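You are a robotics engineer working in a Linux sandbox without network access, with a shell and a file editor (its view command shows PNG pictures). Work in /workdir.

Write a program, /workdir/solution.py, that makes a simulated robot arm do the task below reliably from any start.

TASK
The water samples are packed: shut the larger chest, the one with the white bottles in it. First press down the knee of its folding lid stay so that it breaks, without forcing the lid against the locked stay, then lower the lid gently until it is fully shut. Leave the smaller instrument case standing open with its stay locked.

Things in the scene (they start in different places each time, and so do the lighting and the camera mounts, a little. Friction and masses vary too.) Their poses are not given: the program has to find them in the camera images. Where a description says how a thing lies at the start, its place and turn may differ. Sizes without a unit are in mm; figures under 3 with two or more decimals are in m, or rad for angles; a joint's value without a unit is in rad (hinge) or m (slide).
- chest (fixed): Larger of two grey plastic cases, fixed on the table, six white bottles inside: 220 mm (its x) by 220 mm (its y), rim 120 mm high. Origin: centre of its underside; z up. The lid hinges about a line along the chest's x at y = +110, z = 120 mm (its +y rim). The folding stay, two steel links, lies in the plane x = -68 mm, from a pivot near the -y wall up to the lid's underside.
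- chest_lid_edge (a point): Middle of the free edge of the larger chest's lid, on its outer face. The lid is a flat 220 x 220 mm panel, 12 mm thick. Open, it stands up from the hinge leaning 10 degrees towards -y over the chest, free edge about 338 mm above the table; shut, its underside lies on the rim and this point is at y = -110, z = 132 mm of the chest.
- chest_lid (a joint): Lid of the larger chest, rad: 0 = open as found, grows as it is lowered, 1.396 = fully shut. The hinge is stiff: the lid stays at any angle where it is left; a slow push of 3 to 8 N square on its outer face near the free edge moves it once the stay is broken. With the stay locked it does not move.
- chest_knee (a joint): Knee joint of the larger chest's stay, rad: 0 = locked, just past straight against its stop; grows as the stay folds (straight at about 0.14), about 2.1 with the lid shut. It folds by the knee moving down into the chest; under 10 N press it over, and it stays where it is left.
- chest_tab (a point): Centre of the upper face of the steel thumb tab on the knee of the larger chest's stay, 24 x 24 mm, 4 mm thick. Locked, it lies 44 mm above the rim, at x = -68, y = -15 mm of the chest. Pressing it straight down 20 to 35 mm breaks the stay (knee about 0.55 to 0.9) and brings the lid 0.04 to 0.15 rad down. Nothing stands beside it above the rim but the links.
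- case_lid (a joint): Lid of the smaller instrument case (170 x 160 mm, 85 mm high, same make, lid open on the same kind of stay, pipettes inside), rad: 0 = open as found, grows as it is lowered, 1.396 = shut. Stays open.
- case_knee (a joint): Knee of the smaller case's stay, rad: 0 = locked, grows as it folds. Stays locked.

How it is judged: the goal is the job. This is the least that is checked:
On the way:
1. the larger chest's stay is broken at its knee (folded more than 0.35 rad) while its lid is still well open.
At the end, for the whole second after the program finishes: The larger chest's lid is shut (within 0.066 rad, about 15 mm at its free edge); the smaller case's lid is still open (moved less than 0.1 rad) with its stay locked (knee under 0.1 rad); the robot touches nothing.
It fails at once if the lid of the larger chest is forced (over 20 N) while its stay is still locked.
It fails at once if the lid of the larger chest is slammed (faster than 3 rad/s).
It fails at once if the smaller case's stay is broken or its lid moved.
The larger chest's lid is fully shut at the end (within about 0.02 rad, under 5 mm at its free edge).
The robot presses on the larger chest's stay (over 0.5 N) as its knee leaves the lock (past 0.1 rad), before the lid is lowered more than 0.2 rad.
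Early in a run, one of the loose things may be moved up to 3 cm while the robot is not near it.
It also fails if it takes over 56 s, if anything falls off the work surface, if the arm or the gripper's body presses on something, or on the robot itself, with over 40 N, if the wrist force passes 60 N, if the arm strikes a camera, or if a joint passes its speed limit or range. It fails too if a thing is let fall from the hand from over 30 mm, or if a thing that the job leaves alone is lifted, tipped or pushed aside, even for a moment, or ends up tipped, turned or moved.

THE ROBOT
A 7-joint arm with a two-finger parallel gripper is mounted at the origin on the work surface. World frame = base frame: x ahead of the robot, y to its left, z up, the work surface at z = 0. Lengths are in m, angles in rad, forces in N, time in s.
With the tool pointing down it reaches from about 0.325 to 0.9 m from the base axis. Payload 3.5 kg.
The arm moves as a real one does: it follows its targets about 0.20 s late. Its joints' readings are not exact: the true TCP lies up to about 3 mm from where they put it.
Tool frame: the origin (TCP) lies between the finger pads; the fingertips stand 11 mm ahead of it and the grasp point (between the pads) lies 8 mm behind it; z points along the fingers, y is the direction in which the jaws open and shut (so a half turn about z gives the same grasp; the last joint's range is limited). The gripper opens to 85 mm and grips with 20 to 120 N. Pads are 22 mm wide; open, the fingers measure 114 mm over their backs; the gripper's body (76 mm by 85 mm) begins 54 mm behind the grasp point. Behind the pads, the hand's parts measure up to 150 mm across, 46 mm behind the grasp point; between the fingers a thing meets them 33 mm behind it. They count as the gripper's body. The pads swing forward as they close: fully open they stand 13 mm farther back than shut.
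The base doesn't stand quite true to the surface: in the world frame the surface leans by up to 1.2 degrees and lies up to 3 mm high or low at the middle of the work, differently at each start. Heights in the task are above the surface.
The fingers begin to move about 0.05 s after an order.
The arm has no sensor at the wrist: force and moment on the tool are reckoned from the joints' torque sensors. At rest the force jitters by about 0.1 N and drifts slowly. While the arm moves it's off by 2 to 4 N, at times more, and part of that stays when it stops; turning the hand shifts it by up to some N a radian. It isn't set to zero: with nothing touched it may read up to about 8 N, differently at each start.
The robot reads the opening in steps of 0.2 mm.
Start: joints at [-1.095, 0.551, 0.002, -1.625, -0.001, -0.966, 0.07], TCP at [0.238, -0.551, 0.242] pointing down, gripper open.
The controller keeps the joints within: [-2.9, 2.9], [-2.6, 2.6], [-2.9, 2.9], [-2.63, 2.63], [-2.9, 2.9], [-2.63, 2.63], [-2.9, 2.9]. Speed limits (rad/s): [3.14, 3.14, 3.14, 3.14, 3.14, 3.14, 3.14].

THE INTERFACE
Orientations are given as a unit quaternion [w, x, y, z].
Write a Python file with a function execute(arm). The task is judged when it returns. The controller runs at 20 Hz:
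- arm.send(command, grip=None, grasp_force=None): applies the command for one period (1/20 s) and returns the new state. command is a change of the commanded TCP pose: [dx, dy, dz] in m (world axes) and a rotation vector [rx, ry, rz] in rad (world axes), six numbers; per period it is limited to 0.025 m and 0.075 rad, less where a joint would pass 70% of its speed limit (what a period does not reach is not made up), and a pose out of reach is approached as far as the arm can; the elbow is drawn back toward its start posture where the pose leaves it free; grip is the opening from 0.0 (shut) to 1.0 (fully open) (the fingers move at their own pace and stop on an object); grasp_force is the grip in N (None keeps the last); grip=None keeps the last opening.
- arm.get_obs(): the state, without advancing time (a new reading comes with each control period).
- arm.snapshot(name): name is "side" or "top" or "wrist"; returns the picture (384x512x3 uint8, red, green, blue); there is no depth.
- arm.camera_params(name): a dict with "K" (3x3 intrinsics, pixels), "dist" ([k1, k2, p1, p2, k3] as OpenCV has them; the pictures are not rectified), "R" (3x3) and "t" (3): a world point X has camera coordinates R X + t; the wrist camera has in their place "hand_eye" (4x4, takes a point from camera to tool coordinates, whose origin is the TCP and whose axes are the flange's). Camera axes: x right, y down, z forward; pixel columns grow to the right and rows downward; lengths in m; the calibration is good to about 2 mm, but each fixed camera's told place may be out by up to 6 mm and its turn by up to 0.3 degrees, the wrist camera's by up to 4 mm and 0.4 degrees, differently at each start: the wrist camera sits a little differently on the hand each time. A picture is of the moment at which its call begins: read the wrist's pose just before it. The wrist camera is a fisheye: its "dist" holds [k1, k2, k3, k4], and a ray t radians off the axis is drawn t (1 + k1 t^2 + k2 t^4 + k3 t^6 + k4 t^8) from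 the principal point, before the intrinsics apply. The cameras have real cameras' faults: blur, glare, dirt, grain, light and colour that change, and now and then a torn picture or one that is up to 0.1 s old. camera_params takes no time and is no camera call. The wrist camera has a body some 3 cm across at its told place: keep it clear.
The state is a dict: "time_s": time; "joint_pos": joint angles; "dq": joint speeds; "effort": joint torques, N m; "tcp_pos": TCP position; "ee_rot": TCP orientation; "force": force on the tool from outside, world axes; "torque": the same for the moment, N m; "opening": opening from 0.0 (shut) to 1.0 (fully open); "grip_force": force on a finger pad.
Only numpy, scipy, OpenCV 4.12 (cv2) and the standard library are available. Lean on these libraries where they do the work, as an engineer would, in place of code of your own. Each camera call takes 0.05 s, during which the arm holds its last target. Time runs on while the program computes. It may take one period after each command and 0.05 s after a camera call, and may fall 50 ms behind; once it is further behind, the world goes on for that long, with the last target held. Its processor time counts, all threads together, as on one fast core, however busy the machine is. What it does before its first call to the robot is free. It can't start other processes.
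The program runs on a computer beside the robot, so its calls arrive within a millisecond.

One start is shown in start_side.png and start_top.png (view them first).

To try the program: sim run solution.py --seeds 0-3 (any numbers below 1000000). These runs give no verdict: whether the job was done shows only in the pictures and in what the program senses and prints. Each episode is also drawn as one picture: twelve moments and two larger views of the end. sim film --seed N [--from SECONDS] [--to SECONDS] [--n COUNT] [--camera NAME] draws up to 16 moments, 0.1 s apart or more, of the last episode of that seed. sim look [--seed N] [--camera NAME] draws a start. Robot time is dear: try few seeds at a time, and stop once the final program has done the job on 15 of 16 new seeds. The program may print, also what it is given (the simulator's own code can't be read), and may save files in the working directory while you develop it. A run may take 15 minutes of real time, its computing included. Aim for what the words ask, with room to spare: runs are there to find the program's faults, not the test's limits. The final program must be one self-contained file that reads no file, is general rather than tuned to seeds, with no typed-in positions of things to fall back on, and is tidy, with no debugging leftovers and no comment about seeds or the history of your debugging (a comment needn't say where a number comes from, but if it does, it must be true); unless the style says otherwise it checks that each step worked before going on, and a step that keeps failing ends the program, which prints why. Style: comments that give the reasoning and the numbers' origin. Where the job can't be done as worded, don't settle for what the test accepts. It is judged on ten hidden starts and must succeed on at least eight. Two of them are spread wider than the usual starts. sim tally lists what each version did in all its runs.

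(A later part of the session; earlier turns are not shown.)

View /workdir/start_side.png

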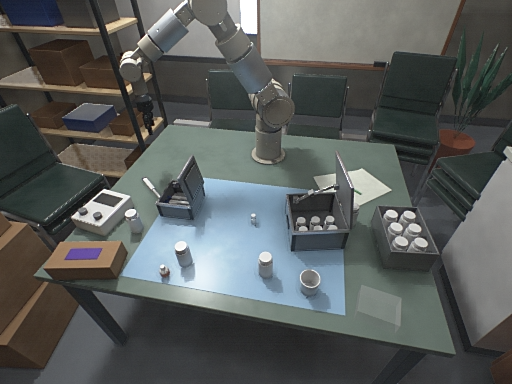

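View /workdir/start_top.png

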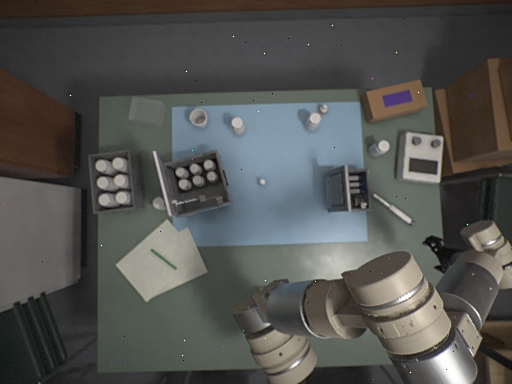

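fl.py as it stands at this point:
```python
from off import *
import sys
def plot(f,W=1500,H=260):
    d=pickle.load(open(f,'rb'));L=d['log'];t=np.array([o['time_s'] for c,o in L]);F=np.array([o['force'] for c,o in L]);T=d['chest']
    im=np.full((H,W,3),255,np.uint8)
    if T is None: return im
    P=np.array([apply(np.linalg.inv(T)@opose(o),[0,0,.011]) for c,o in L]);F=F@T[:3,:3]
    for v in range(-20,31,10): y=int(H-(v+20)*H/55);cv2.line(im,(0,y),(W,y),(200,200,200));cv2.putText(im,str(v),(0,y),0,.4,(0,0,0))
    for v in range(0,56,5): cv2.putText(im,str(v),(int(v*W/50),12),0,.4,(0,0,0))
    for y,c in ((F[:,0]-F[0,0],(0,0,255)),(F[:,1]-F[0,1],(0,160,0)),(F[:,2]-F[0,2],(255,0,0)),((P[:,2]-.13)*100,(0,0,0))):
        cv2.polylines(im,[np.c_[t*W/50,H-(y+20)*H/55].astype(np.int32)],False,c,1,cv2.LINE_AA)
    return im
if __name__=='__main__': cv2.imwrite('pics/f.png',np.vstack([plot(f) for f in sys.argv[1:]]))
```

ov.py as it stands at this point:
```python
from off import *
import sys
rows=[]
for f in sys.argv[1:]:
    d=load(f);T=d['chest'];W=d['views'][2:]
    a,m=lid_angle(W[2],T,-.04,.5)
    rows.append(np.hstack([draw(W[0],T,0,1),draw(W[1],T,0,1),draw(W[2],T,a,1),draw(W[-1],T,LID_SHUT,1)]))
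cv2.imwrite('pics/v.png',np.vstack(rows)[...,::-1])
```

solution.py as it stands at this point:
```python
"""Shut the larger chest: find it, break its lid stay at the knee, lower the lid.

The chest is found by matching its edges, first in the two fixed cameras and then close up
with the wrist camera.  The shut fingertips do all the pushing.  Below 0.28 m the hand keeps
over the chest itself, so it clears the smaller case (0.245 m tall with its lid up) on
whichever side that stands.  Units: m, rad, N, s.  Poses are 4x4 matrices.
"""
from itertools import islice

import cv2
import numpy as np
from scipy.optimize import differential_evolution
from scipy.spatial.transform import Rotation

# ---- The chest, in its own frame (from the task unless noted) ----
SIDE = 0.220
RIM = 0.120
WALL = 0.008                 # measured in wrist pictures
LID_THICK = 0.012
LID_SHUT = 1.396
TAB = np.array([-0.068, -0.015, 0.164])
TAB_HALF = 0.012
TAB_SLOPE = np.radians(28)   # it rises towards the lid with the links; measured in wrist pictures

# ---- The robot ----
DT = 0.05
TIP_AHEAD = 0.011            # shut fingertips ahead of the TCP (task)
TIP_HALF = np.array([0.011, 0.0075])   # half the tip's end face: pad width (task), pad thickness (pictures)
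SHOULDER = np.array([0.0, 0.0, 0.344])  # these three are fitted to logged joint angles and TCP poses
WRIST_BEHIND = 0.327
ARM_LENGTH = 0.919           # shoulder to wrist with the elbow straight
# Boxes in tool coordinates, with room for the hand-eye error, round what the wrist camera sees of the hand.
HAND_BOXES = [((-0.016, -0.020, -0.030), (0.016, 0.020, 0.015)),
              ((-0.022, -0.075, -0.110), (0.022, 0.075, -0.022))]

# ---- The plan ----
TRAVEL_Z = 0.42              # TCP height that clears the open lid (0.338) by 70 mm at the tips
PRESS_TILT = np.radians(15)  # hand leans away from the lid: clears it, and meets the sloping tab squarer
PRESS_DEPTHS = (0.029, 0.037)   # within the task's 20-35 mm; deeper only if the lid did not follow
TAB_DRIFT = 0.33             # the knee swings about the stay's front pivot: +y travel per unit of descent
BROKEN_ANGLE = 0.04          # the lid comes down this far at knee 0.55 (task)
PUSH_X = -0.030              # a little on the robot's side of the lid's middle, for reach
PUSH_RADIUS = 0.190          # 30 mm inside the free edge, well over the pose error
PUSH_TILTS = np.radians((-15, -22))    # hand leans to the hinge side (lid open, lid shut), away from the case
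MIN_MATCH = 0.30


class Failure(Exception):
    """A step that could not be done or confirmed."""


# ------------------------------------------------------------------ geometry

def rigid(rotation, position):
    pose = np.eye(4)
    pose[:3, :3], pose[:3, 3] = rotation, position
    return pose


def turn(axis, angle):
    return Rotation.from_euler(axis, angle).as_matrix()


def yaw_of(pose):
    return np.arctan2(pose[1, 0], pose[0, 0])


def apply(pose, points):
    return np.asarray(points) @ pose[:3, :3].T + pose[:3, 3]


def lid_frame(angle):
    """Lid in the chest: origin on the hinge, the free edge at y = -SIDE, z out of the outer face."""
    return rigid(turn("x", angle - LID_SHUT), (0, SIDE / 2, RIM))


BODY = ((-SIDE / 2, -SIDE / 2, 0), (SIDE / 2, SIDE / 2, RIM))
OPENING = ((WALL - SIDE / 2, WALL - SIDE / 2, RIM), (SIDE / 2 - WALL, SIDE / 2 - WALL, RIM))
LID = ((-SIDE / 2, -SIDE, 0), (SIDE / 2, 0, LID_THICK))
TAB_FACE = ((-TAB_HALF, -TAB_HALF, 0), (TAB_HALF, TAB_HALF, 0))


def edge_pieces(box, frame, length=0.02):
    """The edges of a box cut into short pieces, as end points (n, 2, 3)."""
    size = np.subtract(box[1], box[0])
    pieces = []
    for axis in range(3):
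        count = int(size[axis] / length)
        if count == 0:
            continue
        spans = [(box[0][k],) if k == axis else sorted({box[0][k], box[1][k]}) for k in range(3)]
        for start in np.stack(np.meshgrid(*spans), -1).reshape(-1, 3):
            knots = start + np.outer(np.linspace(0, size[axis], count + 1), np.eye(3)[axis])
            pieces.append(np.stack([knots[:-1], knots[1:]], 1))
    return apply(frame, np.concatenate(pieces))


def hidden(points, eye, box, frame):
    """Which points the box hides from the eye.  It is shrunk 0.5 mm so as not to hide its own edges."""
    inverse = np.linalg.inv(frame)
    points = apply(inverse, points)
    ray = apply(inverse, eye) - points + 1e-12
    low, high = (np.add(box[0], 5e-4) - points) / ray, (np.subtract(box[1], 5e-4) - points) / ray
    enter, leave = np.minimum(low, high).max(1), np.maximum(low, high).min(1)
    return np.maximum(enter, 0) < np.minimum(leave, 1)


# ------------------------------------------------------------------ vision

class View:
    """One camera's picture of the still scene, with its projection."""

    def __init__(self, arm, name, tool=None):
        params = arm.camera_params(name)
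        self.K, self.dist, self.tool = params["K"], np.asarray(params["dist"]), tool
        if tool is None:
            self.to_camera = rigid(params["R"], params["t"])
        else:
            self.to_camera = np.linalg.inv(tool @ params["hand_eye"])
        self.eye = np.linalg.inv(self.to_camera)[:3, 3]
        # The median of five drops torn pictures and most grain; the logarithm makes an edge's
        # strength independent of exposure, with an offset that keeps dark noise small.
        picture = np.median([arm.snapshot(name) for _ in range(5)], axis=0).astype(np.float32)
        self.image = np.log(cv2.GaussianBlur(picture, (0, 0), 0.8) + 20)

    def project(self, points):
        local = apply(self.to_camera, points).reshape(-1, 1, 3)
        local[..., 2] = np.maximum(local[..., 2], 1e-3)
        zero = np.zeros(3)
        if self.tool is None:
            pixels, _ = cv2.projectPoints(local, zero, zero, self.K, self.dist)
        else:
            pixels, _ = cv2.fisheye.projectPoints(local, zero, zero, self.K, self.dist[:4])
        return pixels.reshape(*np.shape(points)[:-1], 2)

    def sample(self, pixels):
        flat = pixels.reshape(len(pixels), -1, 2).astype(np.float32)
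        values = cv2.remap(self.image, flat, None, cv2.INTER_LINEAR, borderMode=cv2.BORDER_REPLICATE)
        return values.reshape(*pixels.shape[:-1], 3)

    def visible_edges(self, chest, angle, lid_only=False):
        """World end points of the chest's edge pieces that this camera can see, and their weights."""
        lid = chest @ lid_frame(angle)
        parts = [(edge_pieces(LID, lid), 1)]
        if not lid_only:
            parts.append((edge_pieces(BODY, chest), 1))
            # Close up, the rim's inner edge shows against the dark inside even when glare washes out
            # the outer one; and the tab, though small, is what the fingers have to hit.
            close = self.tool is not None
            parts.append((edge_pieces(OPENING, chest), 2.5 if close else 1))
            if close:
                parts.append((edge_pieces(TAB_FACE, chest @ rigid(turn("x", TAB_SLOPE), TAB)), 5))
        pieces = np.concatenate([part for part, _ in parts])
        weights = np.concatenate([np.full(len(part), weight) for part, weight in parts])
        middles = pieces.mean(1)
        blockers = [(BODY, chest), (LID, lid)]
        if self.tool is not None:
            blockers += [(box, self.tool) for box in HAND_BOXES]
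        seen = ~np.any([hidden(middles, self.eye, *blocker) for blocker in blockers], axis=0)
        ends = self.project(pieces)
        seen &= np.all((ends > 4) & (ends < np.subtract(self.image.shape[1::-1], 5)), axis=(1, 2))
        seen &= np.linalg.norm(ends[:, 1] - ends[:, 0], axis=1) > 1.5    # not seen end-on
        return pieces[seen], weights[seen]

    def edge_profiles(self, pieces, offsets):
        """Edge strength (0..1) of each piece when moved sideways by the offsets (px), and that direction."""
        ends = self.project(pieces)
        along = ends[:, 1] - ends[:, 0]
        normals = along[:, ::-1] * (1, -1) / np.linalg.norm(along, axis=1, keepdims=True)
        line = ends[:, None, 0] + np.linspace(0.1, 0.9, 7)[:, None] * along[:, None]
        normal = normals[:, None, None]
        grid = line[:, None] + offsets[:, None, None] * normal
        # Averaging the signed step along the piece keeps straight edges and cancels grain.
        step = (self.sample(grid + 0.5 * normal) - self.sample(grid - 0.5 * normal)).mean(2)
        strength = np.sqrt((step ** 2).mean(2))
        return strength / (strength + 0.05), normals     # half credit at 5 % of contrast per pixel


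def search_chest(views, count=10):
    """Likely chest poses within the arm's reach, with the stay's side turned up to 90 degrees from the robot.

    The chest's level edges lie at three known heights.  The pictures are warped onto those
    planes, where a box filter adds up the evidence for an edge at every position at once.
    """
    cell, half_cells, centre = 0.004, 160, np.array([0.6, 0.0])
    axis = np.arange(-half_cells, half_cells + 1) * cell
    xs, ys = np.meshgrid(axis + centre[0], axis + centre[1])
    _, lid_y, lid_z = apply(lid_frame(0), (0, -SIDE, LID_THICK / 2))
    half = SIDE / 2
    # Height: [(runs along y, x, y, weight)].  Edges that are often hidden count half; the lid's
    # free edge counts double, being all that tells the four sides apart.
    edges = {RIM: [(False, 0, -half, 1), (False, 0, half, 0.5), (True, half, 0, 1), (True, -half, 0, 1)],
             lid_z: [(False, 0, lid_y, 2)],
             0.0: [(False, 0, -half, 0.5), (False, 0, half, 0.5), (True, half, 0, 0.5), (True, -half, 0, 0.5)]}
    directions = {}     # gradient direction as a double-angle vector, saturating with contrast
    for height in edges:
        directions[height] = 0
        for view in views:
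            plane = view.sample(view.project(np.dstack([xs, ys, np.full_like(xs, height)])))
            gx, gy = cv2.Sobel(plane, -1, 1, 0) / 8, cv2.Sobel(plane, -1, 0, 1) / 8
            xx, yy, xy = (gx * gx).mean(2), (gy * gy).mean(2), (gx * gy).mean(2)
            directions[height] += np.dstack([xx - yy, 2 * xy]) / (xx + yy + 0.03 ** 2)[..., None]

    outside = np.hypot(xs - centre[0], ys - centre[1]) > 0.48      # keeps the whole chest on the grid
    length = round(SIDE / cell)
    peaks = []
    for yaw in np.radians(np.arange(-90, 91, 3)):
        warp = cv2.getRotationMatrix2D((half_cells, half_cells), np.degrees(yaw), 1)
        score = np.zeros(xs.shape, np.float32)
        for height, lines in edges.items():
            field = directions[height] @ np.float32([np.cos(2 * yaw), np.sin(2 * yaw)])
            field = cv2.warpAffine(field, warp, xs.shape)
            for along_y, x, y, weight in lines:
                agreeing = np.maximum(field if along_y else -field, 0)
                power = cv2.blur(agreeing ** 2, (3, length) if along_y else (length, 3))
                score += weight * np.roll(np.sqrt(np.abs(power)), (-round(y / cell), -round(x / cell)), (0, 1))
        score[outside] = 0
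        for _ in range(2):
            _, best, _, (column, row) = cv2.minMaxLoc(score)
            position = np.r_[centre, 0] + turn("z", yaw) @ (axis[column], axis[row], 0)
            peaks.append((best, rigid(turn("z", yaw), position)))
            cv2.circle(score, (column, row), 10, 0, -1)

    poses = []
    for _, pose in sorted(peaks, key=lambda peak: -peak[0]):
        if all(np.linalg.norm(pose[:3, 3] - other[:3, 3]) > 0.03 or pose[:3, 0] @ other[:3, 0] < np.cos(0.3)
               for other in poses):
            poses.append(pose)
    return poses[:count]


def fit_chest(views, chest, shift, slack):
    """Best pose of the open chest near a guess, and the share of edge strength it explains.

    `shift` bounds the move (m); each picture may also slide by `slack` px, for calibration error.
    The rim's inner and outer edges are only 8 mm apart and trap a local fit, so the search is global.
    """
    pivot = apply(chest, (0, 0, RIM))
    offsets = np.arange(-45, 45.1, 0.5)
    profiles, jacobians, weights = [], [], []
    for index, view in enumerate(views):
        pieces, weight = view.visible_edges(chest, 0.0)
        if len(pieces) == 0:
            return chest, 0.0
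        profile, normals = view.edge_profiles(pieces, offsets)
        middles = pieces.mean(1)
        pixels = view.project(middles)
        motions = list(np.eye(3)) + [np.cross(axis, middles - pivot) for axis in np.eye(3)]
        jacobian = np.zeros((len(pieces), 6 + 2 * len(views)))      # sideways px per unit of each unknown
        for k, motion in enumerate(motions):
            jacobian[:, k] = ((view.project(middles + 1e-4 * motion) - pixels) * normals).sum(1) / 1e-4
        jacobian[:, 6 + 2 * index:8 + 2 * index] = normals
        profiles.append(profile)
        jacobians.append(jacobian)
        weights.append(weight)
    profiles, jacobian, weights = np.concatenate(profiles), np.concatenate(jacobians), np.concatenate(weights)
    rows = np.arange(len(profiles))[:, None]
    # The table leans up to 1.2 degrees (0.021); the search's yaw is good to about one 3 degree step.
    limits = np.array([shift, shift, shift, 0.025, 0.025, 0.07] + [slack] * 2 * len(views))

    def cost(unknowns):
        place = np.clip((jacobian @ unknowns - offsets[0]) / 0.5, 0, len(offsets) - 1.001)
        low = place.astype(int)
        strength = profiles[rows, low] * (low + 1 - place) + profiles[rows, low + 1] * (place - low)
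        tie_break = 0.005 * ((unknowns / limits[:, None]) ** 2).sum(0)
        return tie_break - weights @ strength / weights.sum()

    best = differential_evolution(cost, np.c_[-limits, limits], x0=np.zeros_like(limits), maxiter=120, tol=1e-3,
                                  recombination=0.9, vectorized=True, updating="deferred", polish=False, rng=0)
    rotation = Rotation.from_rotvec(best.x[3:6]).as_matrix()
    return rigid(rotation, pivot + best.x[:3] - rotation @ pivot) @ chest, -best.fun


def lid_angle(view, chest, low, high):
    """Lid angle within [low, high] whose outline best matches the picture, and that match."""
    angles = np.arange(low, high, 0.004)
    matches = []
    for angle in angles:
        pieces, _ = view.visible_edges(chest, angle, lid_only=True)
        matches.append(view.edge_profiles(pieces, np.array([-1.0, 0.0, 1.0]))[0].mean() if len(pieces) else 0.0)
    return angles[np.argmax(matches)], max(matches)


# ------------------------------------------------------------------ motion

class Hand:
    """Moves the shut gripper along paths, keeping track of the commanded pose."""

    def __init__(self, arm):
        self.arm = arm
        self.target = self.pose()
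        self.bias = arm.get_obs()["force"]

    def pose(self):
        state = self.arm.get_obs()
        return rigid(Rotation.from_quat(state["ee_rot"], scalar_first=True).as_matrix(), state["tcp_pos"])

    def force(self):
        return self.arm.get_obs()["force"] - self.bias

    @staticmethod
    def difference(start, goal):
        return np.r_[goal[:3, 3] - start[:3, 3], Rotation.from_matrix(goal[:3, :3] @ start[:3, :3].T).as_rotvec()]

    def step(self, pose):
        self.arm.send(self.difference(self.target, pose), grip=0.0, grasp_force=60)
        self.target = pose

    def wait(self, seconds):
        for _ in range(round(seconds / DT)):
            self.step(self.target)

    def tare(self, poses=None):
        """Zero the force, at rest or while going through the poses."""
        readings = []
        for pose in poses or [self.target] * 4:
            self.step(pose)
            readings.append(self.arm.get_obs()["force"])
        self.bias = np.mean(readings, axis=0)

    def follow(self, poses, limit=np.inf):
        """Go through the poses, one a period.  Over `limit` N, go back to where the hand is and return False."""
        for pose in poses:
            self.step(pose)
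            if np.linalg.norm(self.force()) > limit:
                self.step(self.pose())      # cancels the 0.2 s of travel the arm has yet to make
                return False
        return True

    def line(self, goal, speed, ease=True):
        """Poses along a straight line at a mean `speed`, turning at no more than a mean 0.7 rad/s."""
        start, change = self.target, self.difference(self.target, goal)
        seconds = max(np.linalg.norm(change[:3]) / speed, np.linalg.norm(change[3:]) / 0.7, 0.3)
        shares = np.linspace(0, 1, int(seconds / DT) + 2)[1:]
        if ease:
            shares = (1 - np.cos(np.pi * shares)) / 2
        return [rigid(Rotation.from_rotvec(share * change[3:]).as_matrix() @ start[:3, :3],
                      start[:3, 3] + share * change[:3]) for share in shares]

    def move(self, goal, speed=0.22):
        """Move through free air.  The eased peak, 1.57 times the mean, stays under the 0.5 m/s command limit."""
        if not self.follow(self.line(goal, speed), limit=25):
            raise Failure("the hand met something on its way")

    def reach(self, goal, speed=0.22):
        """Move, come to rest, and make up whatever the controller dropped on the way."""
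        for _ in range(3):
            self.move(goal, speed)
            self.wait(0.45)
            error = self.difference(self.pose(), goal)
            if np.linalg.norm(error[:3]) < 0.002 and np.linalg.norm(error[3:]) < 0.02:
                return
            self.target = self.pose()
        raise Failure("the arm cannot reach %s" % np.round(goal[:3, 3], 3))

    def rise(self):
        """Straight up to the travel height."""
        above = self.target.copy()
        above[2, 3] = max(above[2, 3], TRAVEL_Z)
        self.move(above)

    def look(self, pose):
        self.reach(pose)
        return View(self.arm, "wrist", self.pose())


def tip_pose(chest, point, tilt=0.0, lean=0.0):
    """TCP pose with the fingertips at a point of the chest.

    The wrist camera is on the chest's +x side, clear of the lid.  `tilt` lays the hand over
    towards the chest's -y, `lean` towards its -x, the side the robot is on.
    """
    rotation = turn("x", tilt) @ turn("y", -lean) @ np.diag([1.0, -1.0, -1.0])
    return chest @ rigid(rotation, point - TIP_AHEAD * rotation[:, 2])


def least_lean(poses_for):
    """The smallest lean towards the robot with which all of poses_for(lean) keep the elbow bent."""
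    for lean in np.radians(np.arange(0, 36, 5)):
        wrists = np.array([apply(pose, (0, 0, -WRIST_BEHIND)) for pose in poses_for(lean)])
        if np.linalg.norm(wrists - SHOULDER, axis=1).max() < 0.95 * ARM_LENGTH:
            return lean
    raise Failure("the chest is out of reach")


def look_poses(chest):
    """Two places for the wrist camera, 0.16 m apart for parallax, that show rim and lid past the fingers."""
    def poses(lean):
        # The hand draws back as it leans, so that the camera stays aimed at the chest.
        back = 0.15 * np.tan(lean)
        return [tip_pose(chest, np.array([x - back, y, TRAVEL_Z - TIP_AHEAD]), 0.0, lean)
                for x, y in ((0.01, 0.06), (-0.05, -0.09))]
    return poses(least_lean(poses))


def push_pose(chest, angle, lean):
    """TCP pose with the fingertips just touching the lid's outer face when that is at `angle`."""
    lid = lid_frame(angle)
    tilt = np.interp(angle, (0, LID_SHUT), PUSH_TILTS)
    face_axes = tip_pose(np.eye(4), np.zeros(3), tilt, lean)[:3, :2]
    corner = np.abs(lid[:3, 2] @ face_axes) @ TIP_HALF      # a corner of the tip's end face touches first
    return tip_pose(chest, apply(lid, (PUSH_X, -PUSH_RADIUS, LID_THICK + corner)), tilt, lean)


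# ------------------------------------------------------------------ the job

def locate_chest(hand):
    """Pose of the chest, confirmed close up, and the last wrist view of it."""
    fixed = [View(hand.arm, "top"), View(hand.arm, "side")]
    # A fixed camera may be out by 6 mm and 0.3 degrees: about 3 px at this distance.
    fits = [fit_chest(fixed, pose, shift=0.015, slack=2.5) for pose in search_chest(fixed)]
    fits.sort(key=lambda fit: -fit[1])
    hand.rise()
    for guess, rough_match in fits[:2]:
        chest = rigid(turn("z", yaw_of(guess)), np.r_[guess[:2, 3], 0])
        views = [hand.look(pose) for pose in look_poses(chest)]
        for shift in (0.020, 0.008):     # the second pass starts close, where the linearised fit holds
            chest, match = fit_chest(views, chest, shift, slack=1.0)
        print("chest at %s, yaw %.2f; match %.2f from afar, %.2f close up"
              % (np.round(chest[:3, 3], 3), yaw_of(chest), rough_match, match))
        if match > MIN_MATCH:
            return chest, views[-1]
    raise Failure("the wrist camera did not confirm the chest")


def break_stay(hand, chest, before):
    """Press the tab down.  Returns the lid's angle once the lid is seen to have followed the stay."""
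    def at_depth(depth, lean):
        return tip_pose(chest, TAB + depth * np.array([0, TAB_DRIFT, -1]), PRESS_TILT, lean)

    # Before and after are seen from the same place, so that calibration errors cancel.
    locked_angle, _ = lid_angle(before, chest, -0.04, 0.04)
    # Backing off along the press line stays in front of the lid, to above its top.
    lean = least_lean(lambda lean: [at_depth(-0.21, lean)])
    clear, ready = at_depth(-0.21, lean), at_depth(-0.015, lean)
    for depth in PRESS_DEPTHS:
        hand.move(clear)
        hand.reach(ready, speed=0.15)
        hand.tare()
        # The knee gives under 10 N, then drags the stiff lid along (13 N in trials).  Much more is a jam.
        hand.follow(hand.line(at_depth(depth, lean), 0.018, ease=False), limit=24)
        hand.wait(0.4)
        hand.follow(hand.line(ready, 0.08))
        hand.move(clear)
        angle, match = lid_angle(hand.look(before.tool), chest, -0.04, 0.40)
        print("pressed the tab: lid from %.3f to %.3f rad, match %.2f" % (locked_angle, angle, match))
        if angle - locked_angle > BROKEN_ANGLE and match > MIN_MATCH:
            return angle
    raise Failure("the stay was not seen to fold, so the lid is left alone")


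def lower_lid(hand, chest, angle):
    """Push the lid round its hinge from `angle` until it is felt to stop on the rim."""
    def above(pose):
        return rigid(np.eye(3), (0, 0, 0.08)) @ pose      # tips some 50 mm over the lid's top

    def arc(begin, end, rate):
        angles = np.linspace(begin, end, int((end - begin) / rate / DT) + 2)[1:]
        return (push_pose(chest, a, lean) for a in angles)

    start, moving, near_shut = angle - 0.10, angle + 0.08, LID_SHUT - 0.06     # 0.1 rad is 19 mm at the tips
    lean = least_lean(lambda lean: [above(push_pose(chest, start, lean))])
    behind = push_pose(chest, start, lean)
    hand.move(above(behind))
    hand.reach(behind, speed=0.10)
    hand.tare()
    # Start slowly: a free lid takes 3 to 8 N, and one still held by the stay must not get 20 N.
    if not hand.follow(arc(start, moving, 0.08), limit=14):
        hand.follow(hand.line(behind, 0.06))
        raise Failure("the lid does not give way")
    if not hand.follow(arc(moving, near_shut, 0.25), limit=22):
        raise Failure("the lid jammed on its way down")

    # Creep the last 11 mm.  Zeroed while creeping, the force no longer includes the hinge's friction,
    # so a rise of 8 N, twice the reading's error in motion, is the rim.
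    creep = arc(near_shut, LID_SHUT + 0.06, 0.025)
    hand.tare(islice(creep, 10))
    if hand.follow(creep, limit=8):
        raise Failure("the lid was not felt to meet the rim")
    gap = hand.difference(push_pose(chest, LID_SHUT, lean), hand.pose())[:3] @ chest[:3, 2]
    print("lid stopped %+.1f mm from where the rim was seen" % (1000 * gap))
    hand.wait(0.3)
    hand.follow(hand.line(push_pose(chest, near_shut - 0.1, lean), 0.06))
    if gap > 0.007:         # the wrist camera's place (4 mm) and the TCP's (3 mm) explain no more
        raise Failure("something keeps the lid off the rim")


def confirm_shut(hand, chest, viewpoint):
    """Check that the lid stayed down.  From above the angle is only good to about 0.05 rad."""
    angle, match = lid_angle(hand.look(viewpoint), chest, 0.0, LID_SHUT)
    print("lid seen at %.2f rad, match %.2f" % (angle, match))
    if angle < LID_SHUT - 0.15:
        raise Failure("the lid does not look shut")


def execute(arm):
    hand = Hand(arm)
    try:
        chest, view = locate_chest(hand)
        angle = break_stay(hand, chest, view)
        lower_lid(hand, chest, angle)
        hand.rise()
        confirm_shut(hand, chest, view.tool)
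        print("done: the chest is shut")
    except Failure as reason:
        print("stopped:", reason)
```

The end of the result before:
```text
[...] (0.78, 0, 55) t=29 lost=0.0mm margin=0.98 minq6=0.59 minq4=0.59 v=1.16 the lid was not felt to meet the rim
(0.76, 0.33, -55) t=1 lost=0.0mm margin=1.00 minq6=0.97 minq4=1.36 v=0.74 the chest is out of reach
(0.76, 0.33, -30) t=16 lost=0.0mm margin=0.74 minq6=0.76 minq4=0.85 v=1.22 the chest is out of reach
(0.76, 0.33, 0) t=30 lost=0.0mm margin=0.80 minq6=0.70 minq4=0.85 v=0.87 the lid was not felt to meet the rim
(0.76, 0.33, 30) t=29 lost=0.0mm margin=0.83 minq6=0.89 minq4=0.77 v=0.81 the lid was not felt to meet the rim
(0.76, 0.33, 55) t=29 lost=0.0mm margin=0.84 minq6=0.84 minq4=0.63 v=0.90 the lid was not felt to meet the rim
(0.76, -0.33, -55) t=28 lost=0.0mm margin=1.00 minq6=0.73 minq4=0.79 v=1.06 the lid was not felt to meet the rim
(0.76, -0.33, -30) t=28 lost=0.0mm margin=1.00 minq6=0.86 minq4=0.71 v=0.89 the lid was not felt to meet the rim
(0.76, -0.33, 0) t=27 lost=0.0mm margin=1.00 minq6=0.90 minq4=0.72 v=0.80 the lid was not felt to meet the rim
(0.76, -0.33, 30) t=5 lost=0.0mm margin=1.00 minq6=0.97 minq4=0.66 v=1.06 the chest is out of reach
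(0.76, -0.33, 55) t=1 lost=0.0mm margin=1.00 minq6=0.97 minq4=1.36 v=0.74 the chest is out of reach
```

```bash
cd /workdir; python3 - <<'E'
s=open('solution.py').read()
def rep(a,b):
    global s
    assert s.count(a)==1,a
    s=s.replace(a,b)
i=s.index("def least_lean");j=s.index("# ------------------------------------------------------------------ the job")
s=s[:i]+'''def first_in_reach(stances, poses_for):
    """The first stance (tilt, lean) with which all of poses_for(stance) leave the elbow bent."""
    for stance in stances:
        wrists = np.array([apply(pose, (0, 0, -WRIST_BEHIND)) for pose in poses_for(stance)])
        if np.linalg.norm(wrists - SHOULDER, axis=1).max() < 0.955 * ARM_LENGTH:
            return stance
    raise Failure("the chest is out of reach")


def look_poses(chest):
    """Two places for the wrist camera, 0.16 m apart for parallax, that show rim and lid past the fingers."""
    def poses(stance):
        # The hand draws back as it leans, so that the camera stays aimed at the chest.
        back_y, back_x = 0.15 * np.tan(stance)
        return [tip_pose(chest, np.array([x - back_x, y - back_y, TRAVEL_Z - TIP_AHEAD]), *stance)
                for x, y in ((0.01, 0.06), (-0.05, -0.09))]

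    off_radial = np.arctan2(chest[1, 3], chest[0, 3]) - yaw_of(chest)
    towards_robot = np.array([np.sin(off_radial), np.cos(off_radial)])
    return poses(first_in_reach([lean * towards_robot for lean in LEANS], poses))


def press_pose(chest, depth, stance):
    """TCP pose with the fingertips on the tab's line of travel, `depth` below its locked place."""
    return tip_pose(chest, TAB + depth * np.array([0, TAB_DRIFT, -1]), *stance)


def push_pose(chest, angle, stance):
    """TCP pose with the fingertips just touching the lid's outer face when that is at `angle`."""
    lid = lid_frame(angle)
    tilt, lean = np.interp(angle, (0, LID_SHUT), (stance[0], SHUT_TILT)), stance[1]
    face_axes = tip_pose(np.eye(4), np.zeros(3), tilt, lean)[:3, :2]
    corner = np.abs(lid[:3, 2] @ face_axes) @ TIP_HALF      # a corner of the tip's end face touches first
    return tip_pose(chest, apply(lid, (PUSH_X, -PUSH_RADIUS, LID_THICK + corner)), tilt, lean)


'''+s[j:]
rep('''    def at_depth(depth, lean):
        return tip_pose(chest, TAB + depth * np.array([0, TAB_DRIFT, -1]), PRESS_TILT, lean)

''','')
rep('''    # Backing off along the press line stays in front of the lid, to above its top.
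    lean = least_lean(lambda lean: [at_depth(-0.21, lean)])
    clear, ready = at_depth(-0.21, lean), at_depth(-0.015, lean)
''','''    # The press line stays in front of the lid; 0.17 m up it, the hand is clear of the lid's top.
    stance = first_in_reach([(tilt, lean) for tilt in PRESS_TILTS for lean in LEANS[:5]],
                            lambda stance: [press_pose(chest, -0.17, stance)])
    clear, ready = press_pose(chest, -0.17, stance), press_pose(chest, -0.015, stance)
''')
rep("at_depth(depth, lean), 0.018","press_pose(chest, depth, stance), 0.018")
rep("lean = least_lean(lambda lean: [above(push_pose(chest, start, lean))])","""stance = first_in_reach([(tilt, lean) for tilt in PUSH_TILTS for lean in LEANS[:6]],
                            lambda stance: [above(push_pose(chest, start, stance))])""")
for a in ("push_pose(chest, a, lean)","push_pose(chest, start, lean)","push_pose(chest, LID_SHUT, lean)","push_pose(chest, near_shut - 0.1, lean)"): rep(a,a.replace('lean','stance'))
rep('''PRESS_TILT = np.radians(15)  # hand leans away from the lid: clears it, and meets the sloping tab squarer
''','''LEANS = np.radians(np.arange(0, 36, 5))   # towards the robot, tried in turn when the chest is far
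PRESS_TILTS = np.radians((15, 7))   # away from the lid, to clear it and meet the sloping tab; less if far
''')
rep('''PUSH_TILTS = np.radians((-15, -22))    # hand leans to the hinge side (lid open, lid shut), away from the case
''','''PUSH_TILTS = np.radians((-15, -7, 0))   # behind the open lid, so that only the tips touch; less if far
SHUT_TILT = np.radians(-22)  # keeps the hand (150 mm across) from overhanging the chest's front at the end
''')
open('solution.py','w').write(s)
E
OMP_NUM_THREADS=1 python3 ksim.py | grep -v "not felt"; cat solution.py devtail.py > dev.py; sim run dev.py --seeds 2-7; python3 fl.py $(ls data/r*|tail -6); python3 ov.py $(ls data/r*|tail -6)
```

View /workdir/pics/f.png

View /workdir/pics/v.png

```text
(0.6, 0.38, -55) t=15 lost=0.0mm margin=0.83 minq6=0.50 minq4=0.75 v=2.07 the chest is out of reach
(0.6, -0.38, 55) t=6 lost=0.0mm margin=1.00 minq6=0.97 minq4=0.82 v=1.13 the chest is out of reach
(0.76, 0.33, -55) t=15 lost=0.0mm margin=0.91 minq6=0.71 minq4=0.82 v=1.14 the chest is out of reach
(0.76, 0.33, -30) t=15 lost=0.0mm margin=0.87 minq6=0.76 minq4=0.86 v=1.10 the chest is out of reach
(0.76, -0.33, 30) t=5 lost=0.0mm margin=1.00 minq6=0.97 minq4=0.88 v=0.75 the chest is out of reach
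(0.76, -0.33, 55) t=6 lost=0.0mm margin=1.00 minq6=0.97 minq4=0.72 v=1.17 the chest is out of reach
seed 2: ran (33.38 s, 1.43 s of it while the program computed)
  peaks (forces smoothed over 0.04 s; joint_speed as a share of its limit): {'wrist_N': 13.14, 'joint_speed': 0.4}
  printed:
    chest at [ 0.491  0.123 -0.001], yaw -0.66; match 0.65 from afar, 0.59 close up
    pressed the tab: lid from 0.004 to 0.124 rad, match 0.47
    lid stopped -0.5 mm from where the rim was seen
    lid seen at 1.39 rad, match 0.45
    done: the chest is shut
    /workdir/data/r007_3864.pkl
seed 3: ran (32.54 s, 1.19 s of it while the program computed)
  peaks (forces smoothed over 0.04 s; joint_speed as a share of its limit): {'wrist_N': 14.84, 'joint_speed': 0.36}
  printed:
    chest at [ 0.471 -0.223 -0.003], yaw -0.25; match 0.62 from afar, 0.62 close up
    pressed the tab: lid from 0.004 to 0.092 rad, match 0.57
    lid stopped -3.2 mm from where the rim was seen
    lid seen at 1.39 rad, match 0.48
    done: the chest is shut
    /workdir/data/r005_6525.pkl
seed 4: ran (32.72 s, 1.27 s of it while the program computed)
  peaks (forces smoothed over 0.04 s; joint_speed as a share of its limit): {'wrist_N': 12.6, 'joint_speed': 0.27}
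  printed:
    chest at [ 0.653  0.102 -0.002], yaw -0.14; match 0.70 from afar, 0.62 close up
    pressed the tab: lid from -0.004 to 0.136 rad, match 0.46
    lid stopped +2.6 mm from where the rim was seen
    lid seen at 1.39 rad, match 0.47
    done: the chest is shut
    /workdir/data/r008_6568.pkl
seed 5: ran (31.78 s, 1.23 s of it while the program computed)
  peaks (forces smoothed over 0.04 s; joint_speed as a share of its limit): {'wrist_N': 12.91, 'joint_speed': 0.3}
  printed:
    chest at [ 0.582 -0.257 -0.008], yaw 0.22; match 0.62 from afar, 0.63 close up
    pressed the tab: lid from 0.004 to 0.124 rad, match 0.53
    lid stopped +0.3 mm from where the rim was seen
    lid seen at 1.39 rad, match 0.59
    done: the chest is shut
    /workdir/data/r006_5806.pkl
seed 6: ran (34.51 s, 1.41 s of it while the program computed)
  peaks (forces smoothed over 0.04 s; joint_speed as a share of its limit): {'wrist_N': 13.49, 'joint_speed': 0.29}
  printed:
    chest at [0.533 0.079 0.005], yaw -0.12; match 0.69 from afar, 0.60 close up
    pressed the tab: lid from -0.000 to 0.080 rad, match 0.46
    lid stopped -4.4 mm from where the rim was seen
    lid seen at 1.39 rad, match 0.46
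    done: the chest is shut
    /workdir/data/r010_3999.pkl
seed 7: ran (32.76 s, 1.36 s of it while the program computed)
  peaks (forces smoothed over 0.04 s; joint_speed as a share of its limit): {'wrist_N': 14.81, 'joint_speed': 0.36}
  printed:
    chest at [ 0.523 -0.097 -0.001], yaw -0.13; match 0.61 from afar, 0.60 close up
    pressed the tab: lid from -0.000 to 0.112 rad, match 0.53
    lid stopped -1.4 mm from where the rim was seen
    lid seen at 1.39 rad, match 0.46
    done: the chest is shut
    /workdir/data/r009_6056.pkl
seed 2 drawn, picture: /workdir/pics/film_11_2.png
seed 3 drawn, picture: /workdir/pics/film_11_3.png
seed 4 drawn, picture: /workdir/pics/film_11_4.png
seed 5 drawn, picture: /workdir/pics/film_11_5.png
seed 6 drawn, picture: /workdir/pics/film_11_6.png
seed 7 drawn, picture: /workdir/pics/film_11_7.png
6 run
```

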